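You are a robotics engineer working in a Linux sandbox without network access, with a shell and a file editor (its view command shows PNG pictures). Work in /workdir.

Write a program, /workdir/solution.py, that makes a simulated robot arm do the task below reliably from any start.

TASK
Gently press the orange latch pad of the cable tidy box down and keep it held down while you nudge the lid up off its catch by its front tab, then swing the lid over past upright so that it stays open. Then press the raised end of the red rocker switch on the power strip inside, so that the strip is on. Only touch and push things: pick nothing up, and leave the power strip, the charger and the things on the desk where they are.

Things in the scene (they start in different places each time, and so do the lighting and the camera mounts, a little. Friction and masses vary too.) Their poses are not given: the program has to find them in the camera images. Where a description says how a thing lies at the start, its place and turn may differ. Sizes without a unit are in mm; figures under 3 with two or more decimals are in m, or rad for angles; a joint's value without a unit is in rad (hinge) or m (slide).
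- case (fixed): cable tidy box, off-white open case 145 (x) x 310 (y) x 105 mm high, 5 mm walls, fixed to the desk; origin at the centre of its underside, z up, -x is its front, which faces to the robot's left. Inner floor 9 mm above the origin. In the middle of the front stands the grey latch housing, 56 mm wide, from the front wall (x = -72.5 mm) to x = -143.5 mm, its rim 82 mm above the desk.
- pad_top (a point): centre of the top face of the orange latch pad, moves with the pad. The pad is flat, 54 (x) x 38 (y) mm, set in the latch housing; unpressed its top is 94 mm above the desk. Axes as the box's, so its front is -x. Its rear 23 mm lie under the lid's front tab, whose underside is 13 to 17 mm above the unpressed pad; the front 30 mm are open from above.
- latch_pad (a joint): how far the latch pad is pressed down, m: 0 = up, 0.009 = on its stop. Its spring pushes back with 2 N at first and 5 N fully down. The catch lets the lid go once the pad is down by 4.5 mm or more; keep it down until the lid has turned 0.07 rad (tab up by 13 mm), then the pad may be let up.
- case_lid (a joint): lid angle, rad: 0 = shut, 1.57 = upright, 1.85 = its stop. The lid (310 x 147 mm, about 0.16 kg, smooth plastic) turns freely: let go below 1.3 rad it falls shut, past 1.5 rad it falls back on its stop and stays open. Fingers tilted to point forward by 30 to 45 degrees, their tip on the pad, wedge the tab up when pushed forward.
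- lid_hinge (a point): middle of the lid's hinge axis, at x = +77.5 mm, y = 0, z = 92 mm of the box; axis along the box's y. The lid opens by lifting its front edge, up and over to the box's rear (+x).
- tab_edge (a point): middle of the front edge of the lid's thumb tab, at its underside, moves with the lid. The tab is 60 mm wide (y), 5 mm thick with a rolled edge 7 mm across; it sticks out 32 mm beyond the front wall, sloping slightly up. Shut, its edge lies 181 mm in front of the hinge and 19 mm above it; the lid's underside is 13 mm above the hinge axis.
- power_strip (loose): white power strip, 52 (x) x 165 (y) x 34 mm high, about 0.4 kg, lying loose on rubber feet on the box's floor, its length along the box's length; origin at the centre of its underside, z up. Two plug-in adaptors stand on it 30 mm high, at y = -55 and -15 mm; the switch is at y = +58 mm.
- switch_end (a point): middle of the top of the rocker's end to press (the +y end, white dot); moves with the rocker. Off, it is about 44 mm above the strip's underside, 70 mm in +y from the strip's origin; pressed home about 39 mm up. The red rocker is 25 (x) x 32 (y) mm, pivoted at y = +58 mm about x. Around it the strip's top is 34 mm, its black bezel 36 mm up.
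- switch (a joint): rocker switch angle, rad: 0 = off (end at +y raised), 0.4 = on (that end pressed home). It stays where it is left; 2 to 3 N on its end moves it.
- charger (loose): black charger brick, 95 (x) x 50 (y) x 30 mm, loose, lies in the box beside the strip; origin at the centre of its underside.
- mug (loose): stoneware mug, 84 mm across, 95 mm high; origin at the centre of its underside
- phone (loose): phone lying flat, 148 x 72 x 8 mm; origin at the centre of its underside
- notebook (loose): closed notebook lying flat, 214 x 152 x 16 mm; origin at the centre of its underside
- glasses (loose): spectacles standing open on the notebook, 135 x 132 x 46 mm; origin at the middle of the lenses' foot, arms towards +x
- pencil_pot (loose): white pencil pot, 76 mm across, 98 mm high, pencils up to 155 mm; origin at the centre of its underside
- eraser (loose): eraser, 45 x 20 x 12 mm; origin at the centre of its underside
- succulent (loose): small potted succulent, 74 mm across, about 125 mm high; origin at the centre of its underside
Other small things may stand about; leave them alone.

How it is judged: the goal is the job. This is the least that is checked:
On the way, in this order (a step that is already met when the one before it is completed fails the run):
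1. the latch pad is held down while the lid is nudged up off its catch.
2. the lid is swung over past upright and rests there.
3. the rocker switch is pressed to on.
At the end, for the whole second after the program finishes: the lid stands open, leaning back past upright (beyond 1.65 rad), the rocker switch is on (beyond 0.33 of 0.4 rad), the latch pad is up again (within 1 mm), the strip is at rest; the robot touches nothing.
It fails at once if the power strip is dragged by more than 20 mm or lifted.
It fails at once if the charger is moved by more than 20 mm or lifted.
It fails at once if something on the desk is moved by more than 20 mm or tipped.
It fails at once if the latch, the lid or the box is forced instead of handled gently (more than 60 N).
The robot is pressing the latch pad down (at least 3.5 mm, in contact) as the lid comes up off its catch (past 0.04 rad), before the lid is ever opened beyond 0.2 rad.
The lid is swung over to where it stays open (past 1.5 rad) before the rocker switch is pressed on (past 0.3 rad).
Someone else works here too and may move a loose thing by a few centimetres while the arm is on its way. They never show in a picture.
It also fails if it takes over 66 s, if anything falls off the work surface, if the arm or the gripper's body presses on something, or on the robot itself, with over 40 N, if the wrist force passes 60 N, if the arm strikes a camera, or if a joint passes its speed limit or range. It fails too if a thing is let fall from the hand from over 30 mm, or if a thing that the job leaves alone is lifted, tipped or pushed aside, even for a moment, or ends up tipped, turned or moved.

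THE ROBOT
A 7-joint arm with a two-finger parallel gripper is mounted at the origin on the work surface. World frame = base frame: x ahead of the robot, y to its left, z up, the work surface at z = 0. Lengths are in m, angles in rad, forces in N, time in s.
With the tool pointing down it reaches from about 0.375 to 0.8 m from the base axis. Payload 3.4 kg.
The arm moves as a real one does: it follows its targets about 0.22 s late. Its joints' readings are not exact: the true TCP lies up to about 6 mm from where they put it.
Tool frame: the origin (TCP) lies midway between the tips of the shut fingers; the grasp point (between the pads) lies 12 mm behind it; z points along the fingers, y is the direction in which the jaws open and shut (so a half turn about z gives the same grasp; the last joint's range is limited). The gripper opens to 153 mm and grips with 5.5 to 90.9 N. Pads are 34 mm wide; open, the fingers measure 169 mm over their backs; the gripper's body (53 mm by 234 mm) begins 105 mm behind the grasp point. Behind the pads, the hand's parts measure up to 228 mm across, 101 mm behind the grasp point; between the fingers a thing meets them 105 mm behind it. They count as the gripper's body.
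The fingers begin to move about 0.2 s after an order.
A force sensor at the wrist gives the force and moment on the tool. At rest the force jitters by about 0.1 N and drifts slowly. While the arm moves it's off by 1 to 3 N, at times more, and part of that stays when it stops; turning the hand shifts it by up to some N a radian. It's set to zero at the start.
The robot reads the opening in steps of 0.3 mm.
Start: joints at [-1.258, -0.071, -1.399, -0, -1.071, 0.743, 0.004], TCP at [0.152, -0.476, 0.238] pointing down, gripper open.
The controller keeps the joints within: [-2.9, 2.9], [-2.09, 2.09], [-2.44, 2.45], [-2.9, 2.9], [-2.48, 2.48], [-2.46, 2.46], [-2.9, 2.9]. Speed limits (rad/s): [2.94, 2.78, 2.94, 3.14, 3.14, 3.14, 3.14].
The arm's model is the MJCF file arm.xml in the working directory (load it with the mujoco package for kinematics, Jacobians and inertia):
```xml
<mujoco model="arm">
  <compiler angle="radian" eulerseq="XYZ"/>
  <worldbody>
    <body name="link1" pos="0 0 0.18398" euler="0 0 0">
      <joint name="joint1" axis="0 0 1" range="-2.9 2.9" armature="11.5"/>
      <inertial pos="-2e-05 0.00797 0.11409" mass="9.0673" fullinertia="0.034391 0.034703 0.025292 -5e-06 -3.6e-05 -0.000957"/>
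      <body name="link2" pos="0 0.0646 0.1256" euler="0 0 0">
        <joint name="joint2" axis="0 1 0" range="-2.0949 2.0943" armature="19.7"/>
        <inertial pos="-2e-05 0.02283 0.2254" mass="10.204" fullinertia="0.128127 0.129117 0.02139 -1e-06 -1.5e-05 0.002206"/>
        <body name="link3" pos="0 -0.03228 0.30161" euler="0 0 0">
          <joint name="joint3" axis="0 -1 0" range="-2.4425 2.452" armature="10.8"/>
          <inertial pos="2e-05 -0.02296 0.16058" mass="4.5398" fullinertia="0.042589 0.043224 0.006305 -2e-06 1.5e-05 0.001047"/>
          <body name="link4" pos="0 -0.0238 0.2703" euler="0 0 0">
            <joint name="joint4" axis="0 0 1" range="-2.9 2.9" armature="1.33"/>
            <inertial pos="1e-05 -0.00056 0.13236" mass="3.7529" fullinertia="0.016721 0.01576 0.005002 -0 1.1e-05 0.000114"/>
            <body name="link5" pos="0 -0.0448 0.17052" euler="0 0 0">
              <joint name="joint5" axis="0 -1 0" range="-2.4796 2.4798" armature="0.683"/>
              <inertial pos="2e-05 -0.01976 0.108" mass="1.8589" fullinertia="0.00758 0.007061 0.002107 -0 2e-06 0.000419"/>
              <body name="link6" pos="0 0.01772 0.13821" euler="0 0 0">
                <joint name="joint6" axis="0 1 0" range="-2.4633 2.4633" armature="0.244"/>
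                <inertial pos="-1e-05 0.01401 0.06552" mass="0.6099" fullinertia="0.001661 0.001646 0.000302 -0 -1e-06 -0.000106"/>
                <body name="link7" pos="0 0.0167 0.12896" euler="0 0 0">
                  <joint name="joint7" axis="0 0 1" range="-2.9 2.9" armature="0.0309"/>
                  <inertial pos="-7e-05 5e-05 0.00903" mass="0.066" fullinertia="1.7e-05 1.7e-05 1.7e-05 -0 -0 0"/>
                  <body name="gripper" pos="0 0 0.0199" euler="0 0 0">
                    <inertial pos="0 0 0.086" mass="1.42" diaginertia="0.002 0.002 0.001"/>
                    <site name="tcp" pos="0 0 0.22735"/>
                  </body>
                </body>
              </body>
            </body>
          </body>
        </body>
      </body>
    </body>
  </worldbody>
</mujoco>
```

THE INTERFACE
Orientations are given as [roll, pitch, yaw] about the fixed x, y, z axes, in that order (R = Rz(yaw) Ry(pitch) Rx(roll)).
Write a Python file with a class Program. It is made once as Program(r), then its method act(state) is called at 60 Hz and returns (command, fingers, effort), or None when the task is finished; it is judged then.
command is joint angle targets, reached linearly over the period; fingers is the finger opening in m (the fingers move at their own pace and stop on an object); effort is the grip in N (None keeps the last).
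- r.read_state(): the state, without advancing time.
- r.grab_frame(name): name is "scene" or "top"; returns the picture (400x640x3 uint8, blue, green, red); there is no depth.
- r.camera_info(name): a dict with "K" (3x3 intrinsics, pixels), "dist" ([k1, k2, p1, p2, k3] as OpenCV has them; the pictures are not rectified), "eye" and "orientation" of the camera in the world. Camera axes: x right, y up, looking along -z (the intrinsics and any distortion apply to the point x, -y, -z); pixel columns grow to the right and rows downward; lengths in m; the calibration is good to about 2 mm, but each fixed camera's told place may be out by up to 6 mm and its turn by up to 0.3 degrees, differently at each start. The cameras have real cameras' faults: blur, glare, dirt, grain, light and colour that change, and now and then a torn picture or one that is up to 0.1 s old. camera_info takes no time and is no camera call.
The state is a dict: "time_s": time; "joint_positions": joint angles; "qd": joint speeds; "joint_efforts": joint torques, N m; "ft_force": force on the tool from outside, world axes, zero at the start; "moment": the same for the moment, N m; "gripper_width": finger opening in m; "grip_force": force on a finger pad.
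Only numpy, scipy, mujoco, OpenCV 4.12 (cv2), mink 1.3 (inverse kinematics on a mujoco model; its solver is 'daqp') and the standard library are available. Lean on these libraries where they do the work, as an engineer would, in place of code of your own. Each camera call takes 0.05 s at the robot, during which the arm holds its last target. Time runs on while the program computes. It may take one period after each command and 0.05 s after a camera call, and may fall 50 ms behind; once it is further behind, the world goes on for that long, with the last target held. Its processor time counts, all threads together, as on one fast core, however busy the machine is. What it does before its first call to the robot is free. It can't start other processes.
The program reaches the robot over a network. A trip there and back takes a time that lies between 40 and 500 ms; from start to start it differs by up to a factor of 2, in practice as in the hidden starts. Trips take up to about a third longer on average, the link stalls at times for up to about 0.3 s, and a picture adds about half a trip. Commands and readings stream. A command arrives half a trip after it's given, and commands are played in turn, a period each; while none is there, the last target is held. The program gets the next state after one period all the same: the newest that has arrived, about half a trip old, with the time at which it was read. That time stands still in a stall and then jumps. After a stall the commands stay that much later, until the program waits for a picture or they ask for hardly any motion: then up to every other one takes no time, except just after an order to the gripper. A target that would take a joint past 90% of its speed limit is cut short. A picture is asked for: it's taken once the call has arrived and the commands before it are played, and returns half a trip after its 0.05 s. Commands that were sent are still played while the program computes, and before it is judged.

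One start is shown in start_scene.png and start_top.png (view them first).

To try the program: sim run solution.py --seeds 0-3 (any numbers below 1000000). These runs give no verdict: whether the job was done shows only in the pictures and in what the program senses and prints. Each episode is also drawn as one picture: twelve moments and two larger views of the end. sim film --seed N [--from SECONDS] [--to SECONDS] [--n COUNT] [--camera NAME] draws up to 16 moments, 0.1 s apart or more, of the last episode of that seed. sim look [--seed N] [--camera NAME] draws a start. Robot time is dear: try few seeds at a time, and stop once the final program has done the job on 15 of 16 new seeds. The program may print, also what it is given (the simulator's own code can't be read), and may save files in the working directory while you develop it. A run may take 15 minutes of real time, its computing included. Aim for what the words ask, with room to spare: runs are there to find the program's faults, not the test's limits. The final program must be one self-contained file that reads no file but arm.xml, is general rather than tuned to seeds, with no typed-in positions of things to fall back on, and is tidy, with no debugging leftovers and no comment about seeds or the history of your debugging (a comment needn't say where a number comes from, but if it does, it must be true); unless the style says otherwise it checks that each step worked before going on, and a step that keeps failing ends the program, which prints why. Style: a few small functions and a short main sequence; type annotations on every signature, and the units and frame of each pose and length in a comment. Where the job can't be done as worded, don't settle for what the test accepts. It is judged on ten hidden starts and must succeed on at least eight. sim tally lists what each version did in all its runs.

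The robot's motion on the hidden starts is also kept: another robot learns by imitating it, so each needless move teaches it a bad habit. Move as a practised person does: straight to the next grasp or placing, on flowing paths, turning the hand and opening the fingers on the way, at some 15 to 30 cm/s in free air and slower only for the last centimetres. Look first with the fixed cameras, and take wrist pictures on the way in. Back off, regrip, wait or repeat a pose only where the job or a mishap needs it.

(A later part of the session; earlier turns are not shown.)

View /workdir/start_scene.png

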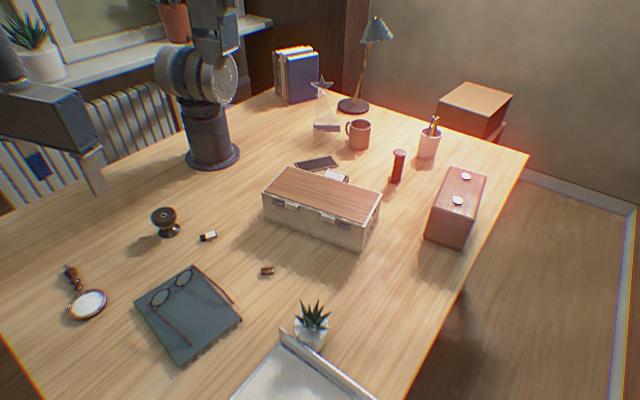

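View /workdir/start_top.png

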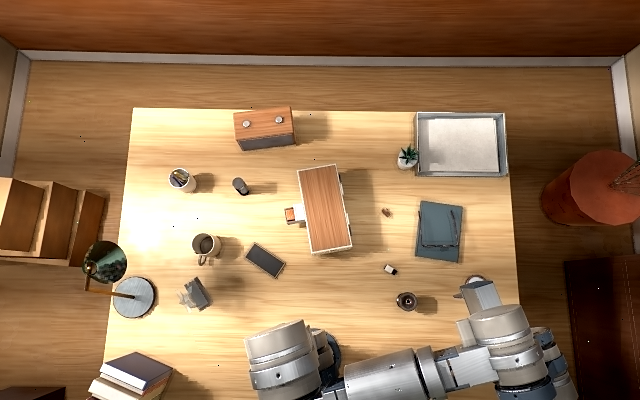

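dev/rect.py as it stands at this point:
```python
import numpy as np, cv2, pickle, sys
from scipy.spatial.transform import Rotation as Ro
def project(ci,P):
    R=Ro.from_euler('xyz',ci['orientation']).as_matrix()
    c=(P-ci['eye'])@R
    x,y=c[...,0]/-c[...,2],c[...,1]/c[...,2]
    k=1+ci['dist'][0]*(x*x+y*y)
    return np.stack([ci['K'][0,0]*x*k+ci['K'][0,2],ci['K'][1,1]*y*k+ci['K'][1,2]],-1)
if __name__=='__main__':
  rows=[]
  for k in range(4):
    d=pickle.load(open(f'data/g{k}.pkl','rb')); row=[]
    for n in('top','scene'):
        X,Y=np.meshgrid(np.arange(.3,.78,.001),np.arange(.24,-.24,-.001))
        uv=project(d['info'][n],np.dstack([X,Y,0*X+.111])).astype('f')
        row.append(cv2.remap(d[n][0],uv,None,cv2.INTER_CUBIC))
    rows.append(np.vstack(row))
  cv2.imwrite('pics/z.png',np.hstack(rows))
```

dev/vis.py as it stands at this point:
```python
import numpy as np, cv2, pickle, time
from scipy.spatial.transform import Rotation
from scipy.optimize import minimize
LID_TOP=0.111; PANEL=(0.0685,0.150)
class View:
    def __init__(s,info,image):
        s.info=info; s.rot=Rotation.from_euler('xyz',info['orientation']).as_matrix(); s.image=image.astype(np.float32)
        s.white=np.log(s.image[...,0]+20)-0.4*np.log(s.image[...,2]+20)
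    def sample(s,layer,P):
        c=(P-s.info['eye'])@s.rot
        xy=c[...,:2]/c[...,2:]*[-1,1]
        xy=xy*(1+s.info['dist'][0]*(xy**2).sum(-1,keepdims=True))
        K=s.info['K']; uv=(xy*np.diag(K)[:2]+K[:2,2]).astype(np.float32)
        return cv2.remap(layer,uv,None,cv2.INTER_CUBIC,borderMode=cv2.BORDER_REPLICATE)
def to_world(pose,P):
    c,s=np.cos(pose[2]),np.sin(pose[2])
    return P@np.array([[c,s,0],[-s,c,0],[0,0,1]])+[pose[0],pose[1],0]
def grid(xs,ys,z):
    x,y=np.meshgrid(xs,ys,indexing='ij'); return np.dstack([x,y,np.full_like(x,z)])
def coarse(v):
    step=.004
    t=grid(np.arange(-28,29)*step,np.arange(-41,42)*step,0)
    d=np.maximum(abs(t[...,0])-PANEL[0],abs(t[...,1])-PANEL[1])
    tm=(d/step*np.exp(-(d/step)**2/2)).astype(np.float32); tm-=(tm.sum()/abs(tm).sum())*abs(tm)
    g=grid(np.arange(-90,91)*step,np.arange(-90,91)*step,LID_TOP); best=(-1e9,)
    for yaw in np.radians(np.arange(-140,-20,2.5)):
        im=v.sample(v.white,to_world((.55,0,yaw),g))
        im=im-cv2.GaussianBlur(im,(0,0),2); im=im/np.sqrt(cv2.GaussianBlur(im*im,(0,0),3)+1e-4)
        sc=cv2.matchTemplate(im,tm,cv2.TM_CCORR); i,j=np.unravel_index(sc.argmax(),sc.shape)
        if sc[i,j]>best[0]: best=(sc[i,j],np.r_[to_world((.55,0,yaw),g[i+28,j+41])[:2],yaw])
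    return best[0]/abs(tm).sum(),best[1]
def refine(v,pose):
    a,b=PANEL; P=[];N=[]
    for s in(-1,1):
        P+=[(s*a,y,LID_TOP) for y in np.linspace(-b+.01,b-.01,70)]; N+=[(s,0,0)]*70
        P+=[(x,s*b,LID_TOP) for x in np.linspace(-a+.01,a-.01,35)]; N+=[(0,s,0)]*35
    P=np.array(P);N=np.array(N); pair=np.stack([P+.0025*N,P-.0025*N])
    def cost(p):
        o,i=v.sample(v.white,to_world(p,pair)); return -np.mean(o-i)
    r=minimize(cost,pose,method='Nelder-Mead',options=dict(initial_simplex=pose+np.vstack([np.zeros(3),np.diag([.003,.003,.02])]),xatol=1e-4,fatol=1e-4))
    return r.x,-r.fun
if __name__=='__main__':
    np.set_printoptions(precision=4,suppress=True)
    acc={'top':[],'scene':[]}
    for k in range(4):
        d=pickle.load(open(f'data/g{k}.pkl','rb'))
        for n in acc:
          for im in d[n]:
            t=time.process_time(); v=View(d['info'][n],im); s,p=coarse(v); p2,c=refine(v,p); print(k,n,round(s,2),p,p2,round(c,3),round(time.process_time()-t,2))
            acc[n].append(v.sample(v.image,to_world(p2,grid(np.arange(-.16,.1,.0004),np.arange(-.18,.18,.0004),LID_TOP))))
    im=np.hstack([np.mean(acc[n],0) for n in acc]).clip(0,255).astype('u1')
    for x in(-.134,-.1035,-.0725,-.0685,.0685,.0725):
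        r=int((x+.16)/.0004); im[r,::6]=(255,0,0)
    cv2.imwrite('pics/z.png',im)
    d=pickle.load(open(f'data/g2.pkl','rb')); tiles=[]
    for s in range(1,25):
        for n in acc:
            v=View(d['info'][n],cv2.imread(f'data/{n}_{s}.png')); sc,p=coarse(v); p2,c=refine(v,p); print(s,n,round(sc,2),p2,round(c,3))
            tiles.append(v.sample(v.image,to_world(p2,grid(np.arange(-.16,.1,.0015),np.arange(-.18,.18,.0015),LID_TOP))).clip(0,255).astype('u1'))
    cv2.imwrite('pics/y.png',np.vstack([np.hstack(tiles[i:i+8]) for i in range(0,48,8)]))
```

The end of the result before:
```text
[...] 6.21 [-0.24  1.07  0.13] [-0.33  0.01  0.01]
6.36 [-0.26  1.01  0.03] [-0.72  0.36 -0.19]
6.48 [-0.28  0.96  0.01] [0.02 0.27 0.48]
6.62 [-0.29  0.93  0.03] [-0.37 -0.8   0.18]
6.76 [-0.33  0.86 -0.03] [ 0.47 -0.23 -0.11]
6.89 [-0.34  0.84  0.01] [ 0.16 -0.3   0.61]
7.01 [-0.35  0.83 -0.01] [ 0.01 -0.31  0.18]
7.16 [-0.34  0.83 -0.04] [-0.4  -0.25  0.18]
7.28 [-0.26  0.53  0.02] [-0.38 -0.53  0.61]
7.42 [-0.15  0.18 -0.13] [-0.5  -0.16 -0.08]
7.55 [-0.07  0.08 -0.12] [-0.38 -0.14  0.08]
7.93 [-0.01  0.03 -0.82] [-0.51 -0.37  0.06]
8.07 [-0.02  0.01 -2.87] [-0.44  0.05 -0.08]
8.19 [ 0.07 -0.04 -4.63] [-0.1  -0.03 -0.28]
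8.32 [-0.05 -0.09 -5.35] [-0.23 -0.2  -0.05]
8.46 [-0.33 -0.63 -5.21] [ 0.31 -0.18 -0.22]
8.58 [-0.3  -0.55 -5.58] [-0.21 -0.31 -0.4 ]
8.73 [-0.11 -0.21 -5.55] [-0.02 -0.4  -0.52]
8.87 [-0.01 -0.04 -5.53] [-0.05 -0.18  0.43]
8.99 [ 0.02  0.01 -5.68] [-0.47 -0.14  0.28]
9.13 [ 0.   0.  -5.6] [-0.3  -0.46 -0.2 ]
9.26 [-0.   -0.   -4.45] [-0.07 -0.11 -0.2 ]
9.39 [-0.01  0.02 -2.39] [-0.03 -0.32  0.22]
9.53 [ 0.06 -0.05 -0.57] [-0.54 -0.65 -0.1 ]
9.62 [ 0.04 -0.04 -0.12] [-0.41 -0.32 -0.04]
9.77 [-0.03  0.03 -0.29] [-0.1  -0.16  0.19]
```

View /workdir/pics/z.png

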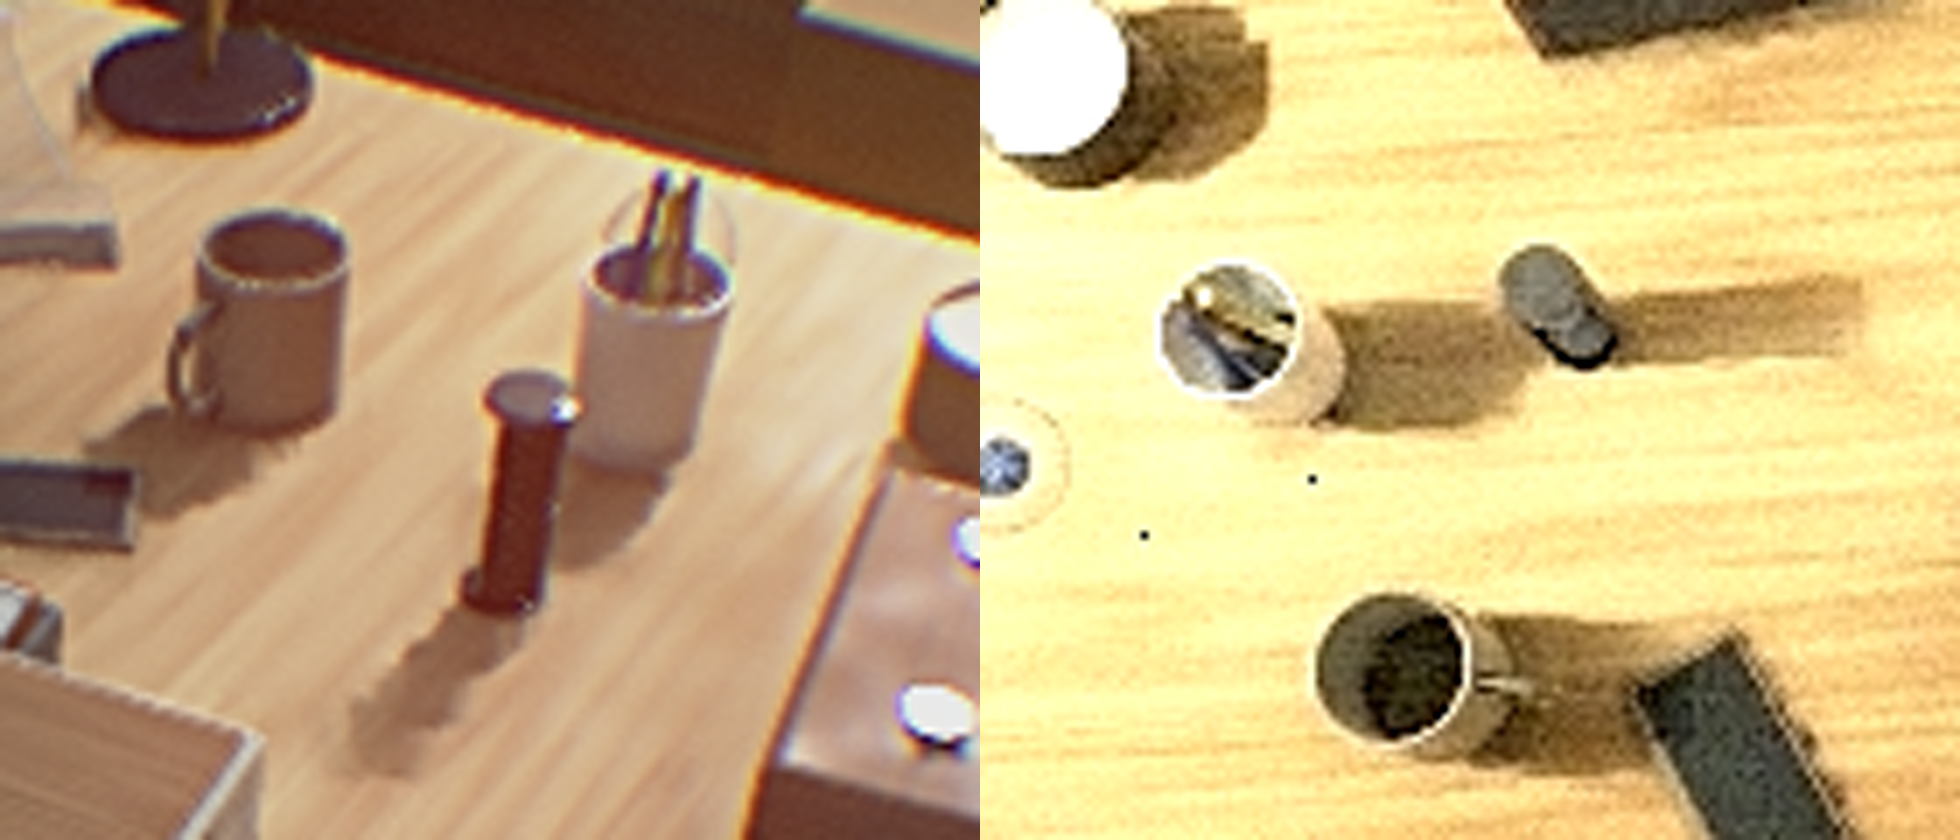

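```bash
cd /workdir; python - <<'E'
import sys; sys.path.insert(0,'dev')
from rect import *
from scipy.optimize import least_squares
ci=pickle.load(open('data/g2.pkl','rb'))['info']['scene']
for t,b in [((396-.5,146.7-.5),(392.1-.5,174.3-.5)),((320+274/7,90+248/7),(320+270/7,90+395/7)),((320+658/7,90+280/7),(320+635/7,90+440/7))]:
    print(least_squares(lambda p:np.r_[project(ci,p)-t,project(ci,p*[1,1,0])-b],[.5,.3,.1]).x)
E
cat > dev/e1.py <<'E'
import numpy as np, cv2, pickle, mujoco, mink, sys, time
from scipy.spatial.transform import Rotation as Ro, Slerp
from scipy.interpolate import BPoly
E
sed -n '2,/^if __name__/p' dev/vis.py | head -n -1 >> dev/e1.py
cat >> dev/e1.py <<'E'
class Program:
    def __init__(s,r):
        s.r=r; s.m=mujoco.MjModel.from_xml_path('arm.xml'); s.c=mink.Configuration(s.m); s.mc=mink.Configuration(s.m)
        s.t=mink.FrameTask('tcp','site',1.,.3,lm_damping=1e-3)
        s.st=r.read_state(); s.c.update(s.st['joint_positions'])
        s.g=s.run(); s.log=[]; s.ims=[]; s.tag=''
        X=s.c.get_transform_frame_to_world('tcp','site'); s.p=X.translation(); s.R=Ro.from_matrix(X.rotation().as_matrix())
    def go(s,p,R):
        s.p,s.R=p,R
        s.t.set_target(mink.SE3.from_rotation_and_translation(mink.SO3.from_matrix(R.as_matrix()),p))
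        for k in range(2): s.c.integrate_inplace(mink.solve_ik(s.c,[s.t],1/60,'daqp',1e-5),1/60)
        return s.c.q
    def mv(s,ps,R,T):
        b=BPoly(np.array([s.p]+ps)[:,None],[0,1]); sl=Slerp([0,1],Ro.concatenate([s.R,R])); n=int(T*60)
        for i in range(1,n+1):
            u=i/n; u=u*u*(3-2*u); yield s.go(b(u),sl(min(u,1)))
    def hold(s,T):
        for i in range(int(T*60)): yield s.c.q
    def tcp(s):
        s.mc.update(s.st['joint_positions']); return s.mc.get_transform_frame_to_world('tcp','site').translation()
    def F(s,n=4): return np.mean([l[0]['ft_force'] for l in s.log[-n:]],0)
    def shot(s):
        s.ims.append((s.tag,s.r.grab_frame('top'),s.r.grab_frame('scene')))
    def run(s):
        info={n:s.r.camera_info(n) for n in('top','scene')}; s.shot()
        ps=[]
        for n,im in zip(info,s.ims[0][1:]):
            v=View(info[n],im); ps.append(refine(v,coarse(v)[1])[0])
        print(ps); box=np.mean(ps,0); W=lambda *p: to_world(box,np.array(p)); Rb=Ro.from_euler('z',box[2])
        th=np.radians(32); R=Rb*Ro.from_euler('y',-th)*Ro.from_matrix([[0,-1,0],[-1,0,0],[0,0,-1]])
        z=R.apply([0,0,1]); off=-.008*R.apply([0,1,0]); ex=Rb.apply([1,0,0])
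        try:
            s.tag='app'; p=W(-.125,0,.094)+off-z*.014
            yield from s.mv([np.array([.42,-.35,.3]),p-z*.17,p],R,3.8)
            yield from s.hold(.4); f0=s.F(10); s.tag='press'
            for i in range(120):
                yield s.go(s.p+z*.015/60,R)
                if (s.F()-f0)[2]>1.3: break
            c=s.tcp(); print('contact',c-off)
            yield from s.mv([c-[0,0,.007]],R,.4); yield from s.hold(.5); s.tag='wedge'
            for i in range(400):
                yield s.go(s.p+ex*.008/60,R)
                if -(s.F()-f0)@ex>9: break
            s.tag='back'; yield from s.mv([s.tcp()-ex*.003],R,.2); yield from s.hold(.5); s.shot(); s.tag='swing'
            h=W(.0775,0,.092); p0=s.p.copy()
            for i in range(1,241):
                u=i/240; u=u*u*(3-2*u)
                yield s.go(h+(Rb*Ro.from_euler('y',1.5*u)*Rb.inv()).apply(p0-h),R)
                if np.linalg.norm(s.F()-f0)>20: print('stuck'); return
            yield from s.hold(.6); s.shot(); s.tag='away'
            R2=Rb*Ro.from_euler('x',np.pi)
            yield from s.mv([W(-.1,0,.25)],R2,1.6); yield from s.hold(.5); s.shot()
            yield from s.mv([W(-.25,0,.25)],R2,1.); yield from s.hold(.5); s.shot()
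        finally:
            pickle.dump((info,box,s.ims,s.log),open(f'/workdir/data/e1_{box[0]:.3f}.pkl','wb'))
    def act(s,st):
        s.st=st; s.log.append((st,s.p,s.tag)); q=next(s.g,None)
        return None if q is None else (q,0.,20.)
E
sim run dev/e1.py --seeds 2
```

```text
[0.60763956 0.29267006 0.11455441]
[0.42138401 0.37869987 0.09228864]
[0.60784841 0.45019731 0.09799176]
seed 2: ran (13.61 s, 0.23 s of it while the program computed)
  peaks (forces smoothed over 0.04 s; joint_speed as a share of its limit): {'wrist_N': 42.97, 'joint_speed': 0.36}
  printed:
    [array([ 0.4905512 , -0.07845697, -1.44523865]), array([ 0.48094723, -0.07606905, -1.4458738 ])]
    contact [0.47030086 0.04614991 0.09284714]
    stuck
seed 2 drawn, picture: /workdir/pics/film_6_2.png
1 run
```

```bash
cd /workdir; cat > dev/pl.py <<'E'
import sys; sys.path.insert(0,'dev')
from rect import *
import mujoco,glob,os
np.set_printoptions(precision=1,suppress=True,linewidth=150,floatmode='fixed')
f=max(glob.glob('data/e1_*'),key=os.path.getmtime)
info,box,ims,log=pickle.load(open(f,'rb'))
m=mujoco.MjModel.from_xml_path('arm.xml'); d=mujoco.MjData(m); Rb=Ro.from_euler('z',box[2]).as_matrix()
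def fk(q): d.qpos=q; mujoco.mj_kinematics(m,d); return d.site_xpos[0].copy()
B=lambda p:(p-[*box[:2],0])@Rb*1000
for i in range(210,len(log),4):
    st,p,tag=log[i]; print(tag,round(st['time_s'],2),B(p),B(fk(st['joint_positions'])),np.mean([l[0]['ft_force'] for l in log[i-3:i+1]],0)@Rb)
E
python dev/pl.py
```

View /workdir/pics/film_6_2.png

```text
app 4.18 [-129.9   -0.1  117.7] [-135.3   -2.5  142.9] [-0.6 -0.7 -0.0]
app 4.25 [-128.4   -0.0  114.8] [-134.9   -1.8  137.4] [-0.6 -0.0 -0.1]
app 4.32 [-127.1   -0.0  112.5] [-134.0   -1.3  132.2] [-0.4  0.4 -0.2]
app 4.36 [-126.2   -0.0  111.0] [-133.3   -1.1  129.2] [-0.3 -0.1 -0.3]
app 4.45 [-125.7   -0.0  110.2] [-131.4   -0.7  123.3] [-0.4 -0.2 -0.2]
app 4.52 [-125.6   -0.0  110.1] [-129.9   -0.6  119.7] [-0.6 -0.2 -0.0]
app 4.58 [-125.6   -0.0  110.1] [-128.6   -0.5  116.6] [-0.4 -0.1 -0.1]
app 4.65 [-125.6   -0.0  110.1] [-127.4   -0.4  114.2] [ 0.0  0.1 -0.1]
app 4.69 [-125.6   -0.0  110.1] [-126.9   -0.4  113.1] [0.0 0.0 0.1]
app 4.73 [-125.6   -0.0  110.1] [-126.4   -0.3  112.2] [-0.0  0.2  0.0]
app 4.73 [-125.6   -0.0  110.1] [-126.4   -0.3  112.2] [-0.1  0.4  0.1]
press 4.89 [-125.4   -0.0  109.7] [-125.9    0.1  110.9] [-0.0  0.3 -0.0]
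press 4.98 [-124.8   -0.0  108.8] [-125.9    0.4  110.8] [-0.2  0.1 -0.2]
press 5.05 [-124.3   -0.0  108.0] [-125.9    0.4  110.6] [-0.4 -0.0 -0.2]
press 5.08 [-123.8   -0.0  107.1] [-125.8    0.4  110.6] [-0.2 -0.1 -0.0]
press 5.18 [-123.2   -0.0  106.3] [-125.8    0.3  110.3] [-0.1 -0.0 -0.2]
press 5.25 [-122.7   -0.0  105.4] [-125.7    0.3  109.9] [-0.3 -0.0 -0.0]
press 5.32 [-122.2   -0.0  104.6] [-125.5    0.2  109.2] [-0.3  0.1 -0.0]
press 5.35 [-121.7   -0.0  103.8] [-125.4    0.2  108.8] [-0.3  0.0  0.1]
press 5.44 [-121.1   -0.0  102.9] [-124.6    0.0  107.6] [-0.6 -0.3  0.1]
press 5.52 [-120.6   -0.0  102.1] [-123.8   -0.0  106.7] [-0.4 -0.3 -0.0]
press 5.58 [-120.1   -0.0  101.2] [-123.3   -0.1  106.0] [-0.3 -0.3  0.1]
press 5.63 [-119.5   -0.0  100.4] [-122.7   -0.0  105.3] [-0.3 -0.2  0.0]
press 5.72 [-119.0   -0.0   99.5] [-122.0   -0.0  104.2] [-0.1  0.0  0.0]
press 5.78 [-118.5   -0.0   98.7] [-121.5   -0.0  103.5] [-0.1  0.1  0.2]
press 5.85 [-118.0   -0.0   97.8] [-120.9    0.0  102.6] [-0.2 -0.1  0.1]
press 5.88 [-117.4   -0.0   97.0] [-120.7   -0.0  102.1] [0.1 0.0 0.0]
press 5.98 [-116.9   -0.0   96.1] [-119.8   -0.0  100.9] [-0.3 -0.2  0.1]
press 6.03 [-116.4   -0.0   95.3] [-119.5    0.0  100.3] [-0.4 -0.0  0.0]
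press 6.1 [-115.8   -0.0   94.4] [-118.9    0.0   99.4] [-0.3 -0.0 -0.0]
press 6.18 [-115.3   -0.0   93.6] [-118.3    0.0   98.3] [-0.4 -0.0 -0.0]
press 6.23 [-114.8   -0.0   92.7] [-117.9    0.0   97.7] [-0.3  0.2  0.0]
press 6.3 [-114.4    0.0   92.1] [-117.5    0.1   96.9] [-1.9 -0.2  1.8]
press 6.38 [-114.7    0.0   91.9] [-117.0    0.2   95.9] [-2.5 -0.3  2.2]
press 6.45 [-115.4    0.0   91.5] [-116.5    0.3   95.1] [-2.6 -0.4  2.5]
press 6.51 [-116.2    0.0   91.0] [-116.0    0.3   94.3] [-3.0 -0.4  2.9]
press 6.58 [-116.9    0.1   90.5] [-115.5    0.3   93.4] [-3.2 -0.1  2.8]
press 6.65 [-117.5    0.1   90.2] [-115.2    0.3   92.7] [-3.3 -0.1  3.0]
press 6.71 [-117.6    0.1   90.1] [-115.2    0.3   92.2] [-3.7  0.2  3.2]
press 6.78 [-117.6    0.1   90.1] [-115.2    0.3   91.8] [-3.4  0.5  3.5]
press 6.84 [-117.6    0.1   90.1] [-115.3    0.2   91.3] [-1.6  1.3  3.8]
press 6.91 [-117.6    0.1   90.1] [-115.4    0.2   90.9] [0.8 2.0 4.0]
press 6.97 [-117.6    0.1   90.1] [-115.5    0.2   90.6] [2.8 2.6 4.1]
press 7.03 [-117.6    0.1   90.1] [-115.7    0.1   90.4] [3.5 2.1 4.2]
press 7.12 [-117.6    0.1   90.1] [-115.9    0.0   90.4] [3.8 1.7 4.1]
press 7.18 [-117.6    0.1   90.1] [-116.2   -0.1   90.4] [4.0 1.2 4.2]
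wedge 7.25 [-117.2    0.1   90.1] [-116.6   -0.2   90.3] [4.1 0.8 4.2]
wedge 7.28 [-116.7    0.1   90.1] [-116.7   -0.2   90.3] [4.2 0.5 4.5]
wedge 7.38 [-116.1    0.1   90.1] [-117.0   -0.2   90.2] [4.1 0.3 4.2]
wedge 7.45 [-115.6    0.1   90.1] [-117.1   -0.2   90.2] [4.2 0.2 4.2]
wedge 7.5 [-115.1    0.1   90.1] [-117.1   -0.2   90.2] [4.2 0.1 4.2]
wedge 7.58 [-114.5    0.1   90.1] [-117.1   -0.2   90.2] [4.2 0.1 4.2]
wedge 7.65 [-114.0    0.1   90.1] [-117.0   -0.2   90.2] [ 3.2 -0.3  4.2]
wedge 7.69 [-113.5    0.1   90.1] [-117.0   -0.2   90.0] [ 2.0 -0.9  4.3]
wedge 7.78 [-112.9    0.1   90.1] [-116.8   -0.1   89.7] [-0.2 -1.4  4.1]
wedge 7.82 [-112.4    0.1   90.1] [-116.7   -0.1   89.6] [-2.8 -2.4  4.3]
wedge 7.92 [-111.9    0.1   90.1] [-116.3    0.1   89.5] [-4.4 -2.2  4.2]
wedge 7.97 [-111.3    0.1   90.1] [-115.9    0.2   89.5] [-4.4 -1.4  4.4]
wedge 8.02 [-110.8    0.1   90.1] [-115.4    0.3   89.6] [-4.5 -1.1  4.4]
wedge 8.11 [-110.3    0.1   90.1] [-114.2    0.6   89.8] [-4.7 -0.7  4.7]
wedge 8.18 [-109.7    0.1   90.1] [-113.4    0.7   89.9] [-4.6 -0.5  4.5]
wedge 8.25 [-109.2    0.1   90.1] [-112.6    0.7   89.9] [-4.6 -0.3  4.2]
wedge 8.3 [-108.7    0.1   90.1] [-112.2    0.7   89.9] [-4.8 -0.3  4.3]
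wedge 8.38 [-108.1    0.1   90.1] [-111.4    0.7   90.0] [-4.6 -0.1  4.2]
wedge 8.43 [-107.6    0.1   90.1] [-110.9    0.7   90.0] [-4.5  0.4  4.1]
wedge 8.52 [-107.1    0.1   90.1] [-110.1    0.6   90.1] [-4.3  0.8  4.1]
wedge 8.57 [-106.5    0.1   90.1] [-109.6    0.5   90.1] [-4.4  0.6  4.0]
wedge 8.64 [-106.0    0.1   90.1] [-109.0    0.4   90.1] [-4.2  0.6  3.9]
wedge 8.72 [-105.5    0.1   90.1] [-108.4    0.3   90.1] [-4.3  0.7  4.0]
wedge 8.77 [-104.9    0.1   90.1] [-107.9    0.2   90.1] [-4.4  0.6  3.8]
wedge 8.85 [-104.4    0.1   90.1] [-107.2    0.2   90.1] [-4.3  0.5  4.1]
wedge 8.92 [-103.9    0.1   90.1] [-106.7    0.1   90.1] [-4.4  0.6  4.1]
wedge 8.97 [-103.3    0.1   90.1] [-106.2    0.1   90.1] [-4.5  0.5  4.1]
wedge 9.05 [-102.8    0.1   90.1] [-105.6    0.0   90.1] [-4.5  0.2  4.1]
wedge 9.12 [-102.3    0.1   90.1] [-105.0   -0.0   90.1] [-4.6  0.3  4.2]
wedge 9.18 [-101.7    0.1   90.1] [-104.6   -0.0   90.1] [-4.4  0.2  3.9]
wedge 9.24 [-101.2    0.1   90.1] [-104.0   -0.0   90.1] [-4.5  0.1  3.8]
wedge 9.3 [-100.7    0.1   90.1] [-103.5   -0.0   90.1] [-4.4  0.1  4.0]
wedge 9.38 [-100.1    0.1   90.1] [-103.0   -0.0   90.1] [-4.5 -0.0  4.1]
wedge 9.44 [-99.6   0.1  90.1] [-102.4   -0.0   90.1] [-4.5 -0.1  4.2]
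wedge 9.51 [-99.1   0.1  90.1] [-101.9    0.0   90.1] [-4.5 -0.2  4.2]
wedge 9.57 [-98.5   0.1  90.1] [-101.4    0.0   90.1] [-4.4 -0.3  4.2]
wedge 9.62 [-98.0   0.1  90.1] [-101.0    0.0   90.1] [-4.5 -0.2  4.2]
wedge 9.62 [-97.5   0.1  90.1] [-101.0    0.0   90.1] [-4.5 -0.3  4.2]
wedge 9.75 [-96.9   0.1  90.1] [-100.0    0.1   90.1] [-4.4 -0.3  4.2]
wedge 9.82 [-96.4   0.1  90.1] [-99.4   0.1  90.1] [-4.5 -0.1  4.1]
wedge 9.92 [-95.9   0.1  90.1] [-98.9   0.1  90.1] [-4.4 -0.2  4.2]
wedge 9.98 [-95.3   0.1  90.1] [-98.5   0.1  90.1] [-4.5 -0.3  4.1]
wedge 10.04 [-94.8   0.1  90.1] [-98.3   0.1  90.1] [-8.3 -1.3  5.2]
back 10.09 [-95.7   0.1  90.1] [-98.3   0.1  90.0] [-11.5  -2.5   5.8]
back 10.18 [-98.8   0.1  90.1] [-98.2   0.2  90.0] [-13.5  -3.1   6.6]
back 10.24 [-101.2    0.1   90.1] [-98.2   0.2  90.0] [-16.4  -3.8   8.0]
back 10.32 [-101.3    0.1   90.1] [-98.1   0.2  89.9] [-19.4  -4.5   9.2]
back 10.38 [-101.3    0.1   90.1] [-98.1   0.2  89.9] [-21.4  -5.1   9.6]
back 10.43 [-101.3    0.1   90.1] [-98.1   0.2  89.9] [-21.8  -4.9  10.2]
back 10.52 [-101.3    0.1   90.1] [-98.3   0.2  89.9] [-17.4  -4.0   8.9]
back 10.57 [-101.3    0.1   90.1] [-98.4   0.1  90.1] [-6.6 -1.3  4.7]
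back 10.65 [-101.3    0.1   90.1] [-98.5   0.1  90.3] [-0.5  0.5  3.3]
back 10.71 [-101.3    0.1   90.1] [-98.5   0.1  90.4] [2.7 1.8 3.1]
swing 11.22 [-101.3    0.1   90.1] [-100.7   -0.3   90.2] [3.7 1.6 3.4]
swing 11.3 [-101.3    0.1   90.4] [-100.8   -0.3   90.2] [4.1 0.4 4.3]
swing 11.36 [-101.3    0.1   91.2] [-100.9   -0.3   90.2] [4.2 0.3 4.3]
swing 11.43 [-101.3    0.1   92.3] [-101.0   -0.3   90.1] [4.1 0.1 4.2]
swing 11.48 [-101.3    0.1   93.9] [-101.0   -0.3   90.1] [ 4.6 -0.2  4.1]
swing 11.56 [-101.3    0.1   95.9] [-101.0   -0.3   90.1] [ 4.7 -0.3  4.2]
swing 11.63 [-101.2    0.1   98.2] [-101.0   -0.3   90.3] [ 4.6 -0.4  4.1]
swing 11.68 [-101.1    0.1  100.9] [-101.2   -0.2   90.6] [ 4.3 -0.9  3.9]
swing 11.76 [-100.9    0.1  103.9] [-101.4   -0.2   91.4] [ 3.5 -0.9  3.7]
swing 11.81 [-100.7    0.1  107.2] [-101.5   -0.1   92.5] [ 3.2 -0.9  3.5]
swing 11.88 [-100.3    0.1  110.8] [-101.6   -0.0   94.5] [ 2.5 -1.1  2.7]
swing 11.97 [-99.9   0.1 114.7] [-101.8    0.2   97.3] [ 1.5 -1.3  1.7]
swing 12.03 [-99.3   0.1 118.9] [-102.6    0.7   99.4] [-0.9 -0.8 -3.7]
swing 12.09 [-98.5   0.1 123.4] [-103.3    0.9  101.2] [ -3.2  -0.6 -10.7]
swing 12.16 [-97.6   0.1 128.0] [-103.9    0.9  103.4] [ -6.8   0.1 -19.8]
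```

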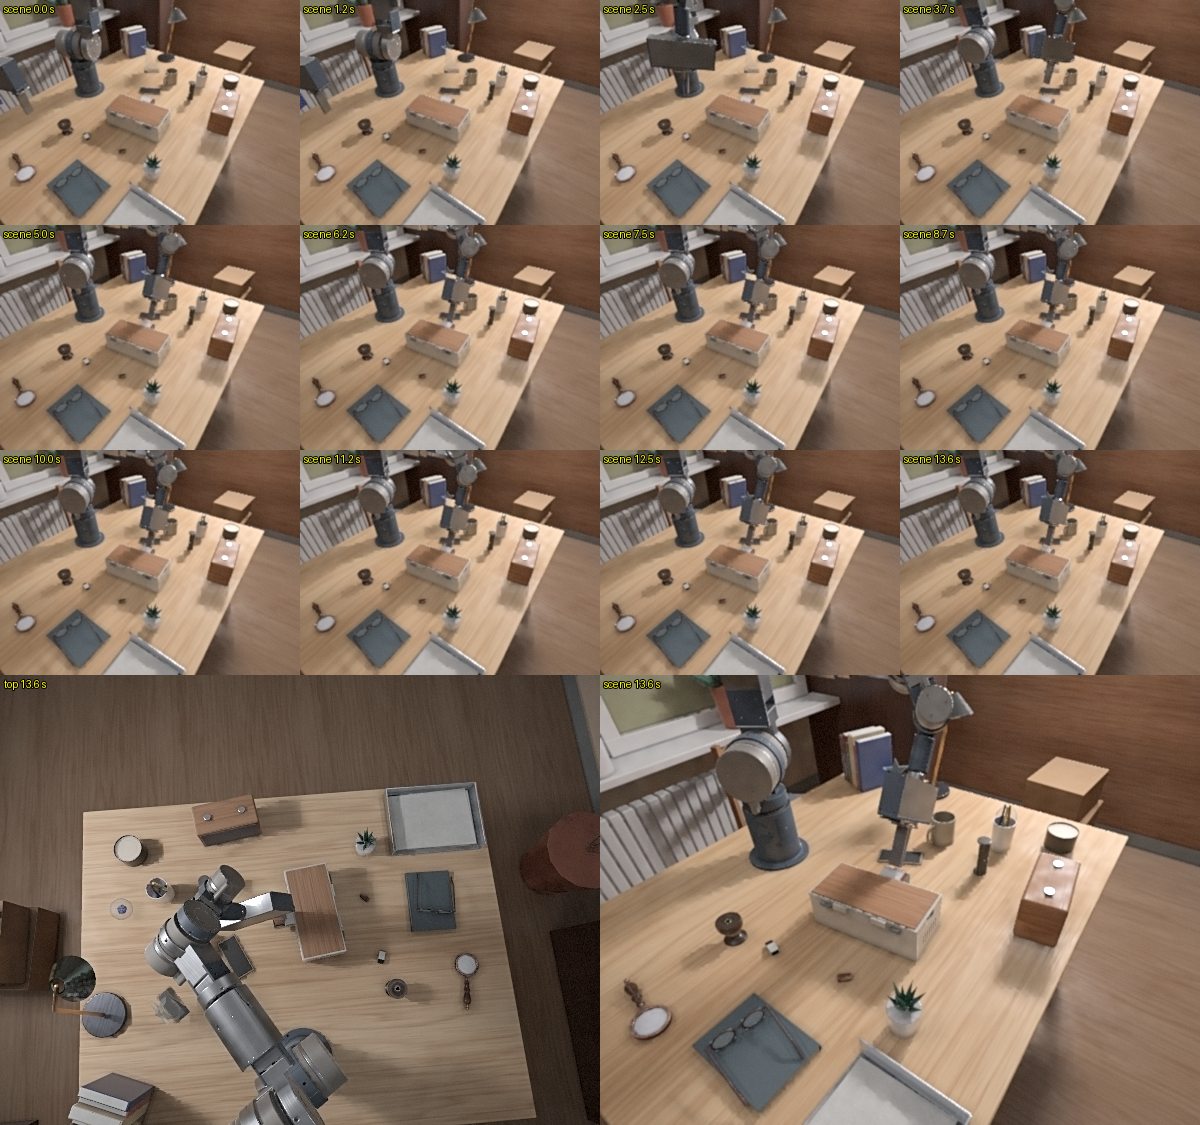

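```bash
cd /workdir; python - <<'E'
s=open('dev/e1.py').read()
a=s.index("            s.tag='back'"); b=s.index("            h=W(")
s=s[:a]+'''            ey=Rb.apply([0,1,0])
            s.tag='side'; yield from s.mv([s.p+ey*.012-ex*.001],R,1.); yield from s.hold(.3); s.tag='diag'
            for i in range(120):
                yield s.go(s.p+(ex*.013-ey*.028)/120,R)
                if -(s.F()-f0)@ex>14: print('blocked'); yield from s.mv([s.tcp()-ex*.001],R,.2); break
            yield from s.hold(.4); s.shot(); s.tag='swing'
'''+s[b:]
s=s.replace("s.F()-f0)>20","s.F()-f0)>9").replace("print('stuck'); return","print('stuck'); yield from s.mv([p0],R,.1); return")
open('dev/e1.py','w').write(s)
E
sim run dev/e1.py --seeds 2; python dev/pl.py | awk '$2>9.3' | head -120
```

```text
seed 2: ran (23.36 s, 0.23 s of it while the program computed)
  peaks (forces smoothed over 0.04 s; joint_speed as a share of its limit): {'wrist_N': 30.37, 'joint_speed': 0.5}
  printed:
    [array([ 0.4905512 , -0.07845697, -1.44523865]), array([ 0.48094723, -0.07606905, -1.4458738 ])]
    contact [0.47030086 0.04614991 0.09284714]
    blocked
seed 2 drawn, picture: /workdir/pics/film_7_2.png
1 run
wedge 9.38 [-100.1    0.1   90.1] [-103.0   -0.0   90.1] [-4.5 -0.0  4.1]
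wedge 9.44 [-99.6   0.1  90.1] [-102.4   -0.0   90.1] [-4.5 -0.1  4.2]
wedge 9.51 [-99.1   0.1  90.1] [-101.9    0.0   90.1] [-4.5 -0.2  4.2]
wedge 9.57 [-98.5   0.1  90.1] [-101.4    0.0   90.1] [-4.4 -0.3  4.2]
wedge 9.62 [-98.0   0.1  90.1] [-101.0    0.0   90.1] [-4.5 -0.2  4.2]
wedge 9.62 [-97.5   0.1  90.1] [-101.0    0.0   90.1] [-4.5 -0.3  4.2]
wedge 9.75 [-96.9   0.1  90.1] [-100.0    0.1   90.1] [-4.4 -0.3  4.2]
wedge 9.82 [-96.4   0.1  90.1] [-99.4   0.1  90.1] [-4.5 -0.1  4.1]
wedge 9.92 [-95.9   0.1  90.1] [-98.9   0.1  90.1] [-4.4 -0.2  4.2]
wedge 9.98 [-95.3   0.1  90.1] [-98.5   0.1  90.1] [-4.5 -0.3  4.1]
wedge 10.04 [-94.8   0.1  90.1] [-98.3   0.1  90.1] [-8.3 -1.3  5.2]
side 10.09 [-94.7   0.2  90.1] [-98.3   0.1  90.0] [-11.5  -2.5   5.8]
side 10.18 [-94.7   0.5  90.1] [-98.2   0.2  90.0] [-13.5  -3.1   6.6]
side 10.24 [-94.7   1.2  90.1] [-98.2   0.2  90.0] [-16.4  -3.8   8.0]
side 10.32 [-94.8   2.0  90.1] [-98.1   0.2  89.9] [-19.4  -4.5   9.2]
side 10.38 [-94.9   2.9  90.1] [-98.1   0.2  89.9] [-21.6  -5.2   9.7]
side 10.43 [-95.0   4.0  90.1] [-98.1   0.3  89.8] [-23.4  -5.4  10.8]
side 10.52 [-95.1   5.2  90.1] [-98.0   0.3  89.8] [-24.2  -5.7  10.9]
side 10.57 [-95.2   6.4  90.1] [-98.0   0.3  89.7] [-24.8  -6.5  10.5]
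side 10.65 [-95.3   7.6  90.1] [-97.9   0.4  89.6] [-25.1  -8.8  10.7]
side 10.71 [-95.4   8.7  90.1] [-97.9   0.5  89.6] [-25.7 -10.0  10.5]
side 10.78 [-95.5   9.7  90.1] [-97.7   0.6  89.4] [-25.6 -11.4  10.3]
side 10.83 [-95.5  10.6  90.1] [-97.6   0.9  89.3] [-24.3 -12.3   9.1]
side 10.91 [-95.6  11.4  90.1] [-97.0   2.1  89.1] [-14.0  -7.7   8.3]
side 10.98 [-95.6  11.9  90.1] [-97.0   2.2  88.8] [-22.0 -14.0   6.0]
side 11.03 [-95.7  12.1  90.1] [-96.6   3.4  89.0] [-15.3 -11.0   3.0]
side 11.12 [-95.7  12.1  90.1] [-96.2   4.4  89.1] [-16.5 -11.7   7.0]
side 11.18 [-95.7  12.1  90.1] [-96.2   4.4  89.0] [-18.4 -15.0   5.8]
side 11.24 [-95.7  12.1  90.1] [-96.1   4.8  89.0] [-18.1 -15.8   5.7]
side 11.31 [-95.7  12.1  90.1] [-95.8   6.3  89.2] [-14.2 -11.5   5.6]
diag 11.38 [-95.5  11.9  90.1] [-95.8   6.3  89.1] [-16.1 -14.9   5.6]
diag 11.45 [-95.9  10.4  89.8] [-95.8   6.3  89.1] [-16.3 -15.2   5.7]
diag 11.52 [-96.5   7.8  89.4] [-95.8   6.3  89.0] [-16.1 -15.5   5.6]
diag 11.57 [-96.8   6.3  89.1] [-95.8   6.3  89.0] [-16.2 -15.6   5.7]
diag 11.65 [-96.8   6.3  89.1] [-95.8   6.3  89.0] [-16.2 -15.6   5.7]
diag 11.7 [-96.8   6.3  89.1] [-95.8   6.2  89.0] [-15.9 -13.3   5.6]
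diag 11.78 [-96.8   6.3  89.1] [-95.9   6.2  88.9] [-10.6  -9.0   5.4]
diag 11.85 [-96.8   6.3  89.1] [-96.0   6.1  88.9] [-8.7 -5.7  5.3]
diag 11.9 [-96.8   6.3  89.1] [-96.0   6.1  89.0] [-6.9 -2.6  5.0]
diag 11.98 [-96.8   6.3  89.1] [-96.0   6.1  89.1] [-5.7 -1.3  4.9]
swing 12.51 [-96.8   6.3  89.4] [-96.1   6.1  89.3] [-0.8  0.2  4.3]
swing 12.56 [-96.8   6.3  90.0] [-96.1   6.1  89.3] [-0.3  0.1  4.3]
swing 12.64 [-96.8   6.3  91.0] [-96.1   6.1  89.3] [0.6 0.2 4.1]
swing 12.72 [-96.8   6.3  92.5] [-96.1   6.1  89.3] [1.3 0.3 4.1]
swing 12.78 [-96.8   6.3  94.3] [-96.1   6.1  89.4] [1.8 0.6 3.9]
swing 12.84 [-96.8   6.3  96.5] [-96.1   6.1  89.6] [2.4 1.0 3.9]
swing 12.9 [-96.7   6.3  99.0] [-96.1   6.1  89.9] [3.2 1.2 3.5]
swing 12.97 [-96.5   6.3 101.8] [-96.1   6.1  90.9] [3.9 1.2 3.1]
swing 13.04 [-96.3   6.3 105.0] [-96.2   6.1  92.3] [3.4 0.9 2.6]
swing 13.12 [-96.0   6.3 108.5] [-96.9   6.4  94.1] [ 0.4  0.1 -0.5]
swing 13.18 [-95.6   6.3 112.2] [-97.3   6.5  95.7] [-0.7  0.0 -1.5]
swing 13.24 [-95.1   6.3 116.2] [-97.3   6.4  98.2] [-0.6  0.1 -2.0]
swing 13.32 [-94.5   6.3 120.5] [-97.3   6.3 101.4] [-1.1  0.4 -1.6]
swing 13.38 [-93.7   6.3 125.0] [-97.1   6.2 104.3] [-0.5  0.1 -1.5]
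swing 13.45 [-92.7   6.3 129.7] [-96.7   6.3 108.4] [-0.4 -0.3 -1.2]
swing 13.5 [-91.5   6.3 134.6] [-96.5   6.3 111.2] [-0.6 -0.1 -1.0]
swing 13.58 [-90.2   6.3 139.6] [-95.7   6.4 116.2] [-0.6 -0.3 -1.3]
swing 13.65 [-88.6   6.3 144.8] [-94.9   6.4 120.5] [-0.3  0.1 -0.9]
swing 13.71 [-86.9   6.3 150.1] [-94.1   6.4 124.3] [-0.3 -0.0 -1.1]
swing 13.78 [-84.9   6.3 155.4] [-92.9   6.5 129.4] [-0.5  0.0 -1.2]
swing 13.85 [-82.6   6.3 160.9] [-91.7   6.5 134.0] [-0.2 -0.0 -0.9]
swing 13.89 [-80.2   6.3 166.4] [-90.9   6.5 136.9] [-0.3 -0.1 -1.3]
swing 13.98 [-77.4   6.3 171.8] [-88.9   6.4 143.5] [-0.8  0.1 -1.0]
swing 14.05 [-74.5   6.3 177.3] [-87.2   6.4 148.6] [-0.3 -0.1 -1.1]
swing 14.09 [-71.3   6.3 182.8] [-86.0   6.4 151.8] [-0.3  0.4 -0.9]
swing 14.18 [-67.9   6.3 188.2] [-83.1   6.4 159.2] [-0.6  0.3 -0.9]
swing 14.23 [-64.2   6.3 193.5] [-81.3   6.5 163.3] [-0.6 -0.2 -1.1]
swing 14.3 [-60.3   6.3 198.7] [-78.8   6.5 168.7] [-0.8 -0.0 -1.0]
swing 14.38 [-56.3   6.3 203.8] [-75.2   6.5 175.5] [-0.6  0.1 -1.0]
swing 14.45 [-52.0   6.3 208.7] [-72.1   6.5 180.9] [-0.4  0.1 -1.2]
swing 14.51 [-47.5   6.3 213.5] [-69.2   6.5 185.6] [-0.5 -0.1 -0.9]
swing 14.57 [-42.9   6.3 218.1] [-65.6   6.5 190.9] [-0.8 -0.4 -1.2]
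swing 14.64 [-38.1   6.3 222.5] [-61.9   6.5 196.2] [-0.9 -0.1 -0.7]
swing 14.72 [-33.2   6.3 226.6] [-57.4   6.5 201.9] [-0.8  0.2 -0.8]
swing 14.78 [-28.2   6.3 230.6] [-53.2   6.5 206.8] [-0.7 -0.2 -0.6]
swing 14.85 [-23.1   6.3 234.3] [-48.8   6.5 211.6] [-0.5 -0.3 -1.0]
swing 14.91 [-18.0   6.3 237.9] [-44.8   6.5 215.7] [-0.7 -0.1 -0.9]
swing 14.98 [-12.8   6.3 241.1] [-39.5   6.5 220.7] [-0.5 -0.7 -0.7]
swing 15.04 [ -7.6   6.3 244.1] [-35.3   6.5 224.4] [-0.4 -0.5 -0.7]
swing 15.11 [ -2.4   6.3 246.9] [-30.4   6.5 228.4] [-0.8 -0.7 -0.6]
swing 15.18 [  2.7   6.3 249.5] [-25.3   6.5 232.3] [-0.8 -0.3 -0.6]
swing 15.25 [  7.8   6.3 251.8] [-19.6   6.5 236.3] [-0.7 -0.1 -1.0]
swing 15.31 [ 12.8   6.3 253.9] [-15.1   6.4 239.2] [-0.6 -0.4 -0.6]
swing 15.38 [ 17.7   6.3 255.7] [ -9.3   6.3 242.7] [-0.9  0.1 -0.2]
swing 15.43 [ 22.4   6.3 257.4] [ -5.4   6.1 245.0] [-0.5  0.3 -0.1]
swing 15.51 [ 27.0   6.3 258.8] [  0.3   6.0 248.0] [-0.7 -0.2 -0.0]
swing 15.57 [ 31.3   6.3 260.1] [  5.4   6.0 250.3] [-0.7 -0.3 -0.3]
swing 15.64 [ 35.5   6.3 261.2] [ 10.4   6.0 252.5] [-0.4 -0.1 -0.2]
swing 15.72 [ 39.5   6.3 262.1] [ 16.0   5.9 254.7] [-0.5  0.4 -0.2]
swing 15.77 [ 43.2   6.3 262.9] [ 19.5   5.8 256.0] [-1.0  0.1  0.1]
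swing 15.84 [ 46.6   6.3 263.5] [ 24.7   5.8 257.8] [-0.8 -0.1  0.1]
swing 15.91 [ 49.7   6.3 264.1] [ 29.1   5.9 259.1] [-0.9 -0.0 -0.1]
swing 15.98 [ 52.5   6.3 264.5] [ 33.9   6.0 260.4] [-0.3  0.1 -0.0]
swing 16.04 [ 55.0   6.3 264.9] [ 37.3   6.1 261.3] [-0.0 -0.3 -0.0]
swing 16.12 [ 57.2   6.3 265.1] [ 41.6   6.2 262.3] [-0.5 -0.3 -0.1]
swing 16.18 [ 59.0   6.3 265.3] [ 44.6   6.2 263.0] [-0.4 -0.3 -0.3]
swing 16.25 [ 60.4   6.3 265.5] [ 48.2   6.3 263.6] [-0.2 -0.1 -0.2]
swing 16.32 [ 61.5   6.3 265.6] [ 51.1   6.3 264.1] [-0.3  0.1 -0.2]
swing 16.38 [ 62.1   6.3 265.6] [ 53.7   6.3 264.5] [-0.3  0.0  0.1]
swing 16.45 [ 62.3   6.3 265.6] [ 56.0   6.3 264.9] [-0.2  0.1 -0.2]
swing 16.51 [ 62.3   6.3 265.6] [ 57.6   6.3 265.1] [ 0.0  0.1 -0.1]
swing 16.58 [ 62.3   6.3 265.6] [ 59.4   6.3 265.3] [-0.0 -0.0 -0.0]
swing 16.65 [ 62.3   6.3 265.6] [ 60.5   6.3 265.4] [-0.4 -0.3 -0.1]
swing 16.72 [ 62.3   6.3 265.6] [ 61.3   6.3 265.5] [-0.2 -0.1 -0.3]
swing 16.77 [ 62.3   6.3 265.6] [ 61.6   6.3 265.6] [-0.0 -0.0 -0.1]
swing 16.79 [ 62.3   6.3 265.6] [ 61.8   6.3 265.6] [ 0.0  0.0 -0.3]
swing 16.79 [ 62.3   6.3 265.6] [ 61.8   6.3 265.6] [ 0.0  0.0 -0.3]
swing 16.98 [ 62.3   6.3 265.6] [ 62.1   6.4 265.6] [-0.2 -0.1 -0.2]
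swing 17.03 [ 62.3   6.3 265.6] [ 62.1   6.4 265.6] [-0.0 -0.0 -0.3]
away 17.6 [ 61.5   6.3 265.6] [ 62.3   6.3 265.6] [-0.1 -0.1 -0.2]
away 17.66 [ 59.1   6.2 265.3] [ 62.3   6.3 265.7] [-0.1 -0.2 -0.3]
away 17.73 [ 55.3   6.1 265.0] [ 62.3   6.4 265.7] [-0.1 -0.1 -0.4]
away 17.79 [ 50.3   5.9 264.5] [ 62.3   6.4 265.7] [-0.1 -0.1 -0.3]
away 17.86 [ 44.1   5.6 263.9] [ 62.1   6.9 266.2] [-0.2 -0.1 -0.1]
away 17.91 [ 37.0   5.3 263.2] [ 61.1   7.3 266.2] [ 0.1 -0.0 -0.1]
away 18.0 [ 28.9   5.0 262.4] [ 57.4   7.4 265.6] [0.1 0.0 0.0]
away 18.05 [ 20.2   4.7 261.6] [ 54.6   7.2 265.2] [ 0.5 -0.1  0.4]
away 18.12 [ 11.0   4.3 260.7] [ 49.3   6.8 264.6] [-0.2  0.2 -0.1]
away 18.18 [  1.3   3.9 259.8] [ 45.3   6.5 264.1] [ 0.4  0.5 -0.2]
away 18.27 [ -8.7   3.6 258.8] [ 36.2   6.0 263.2] [ 0.1  0.3 -0.0]
```

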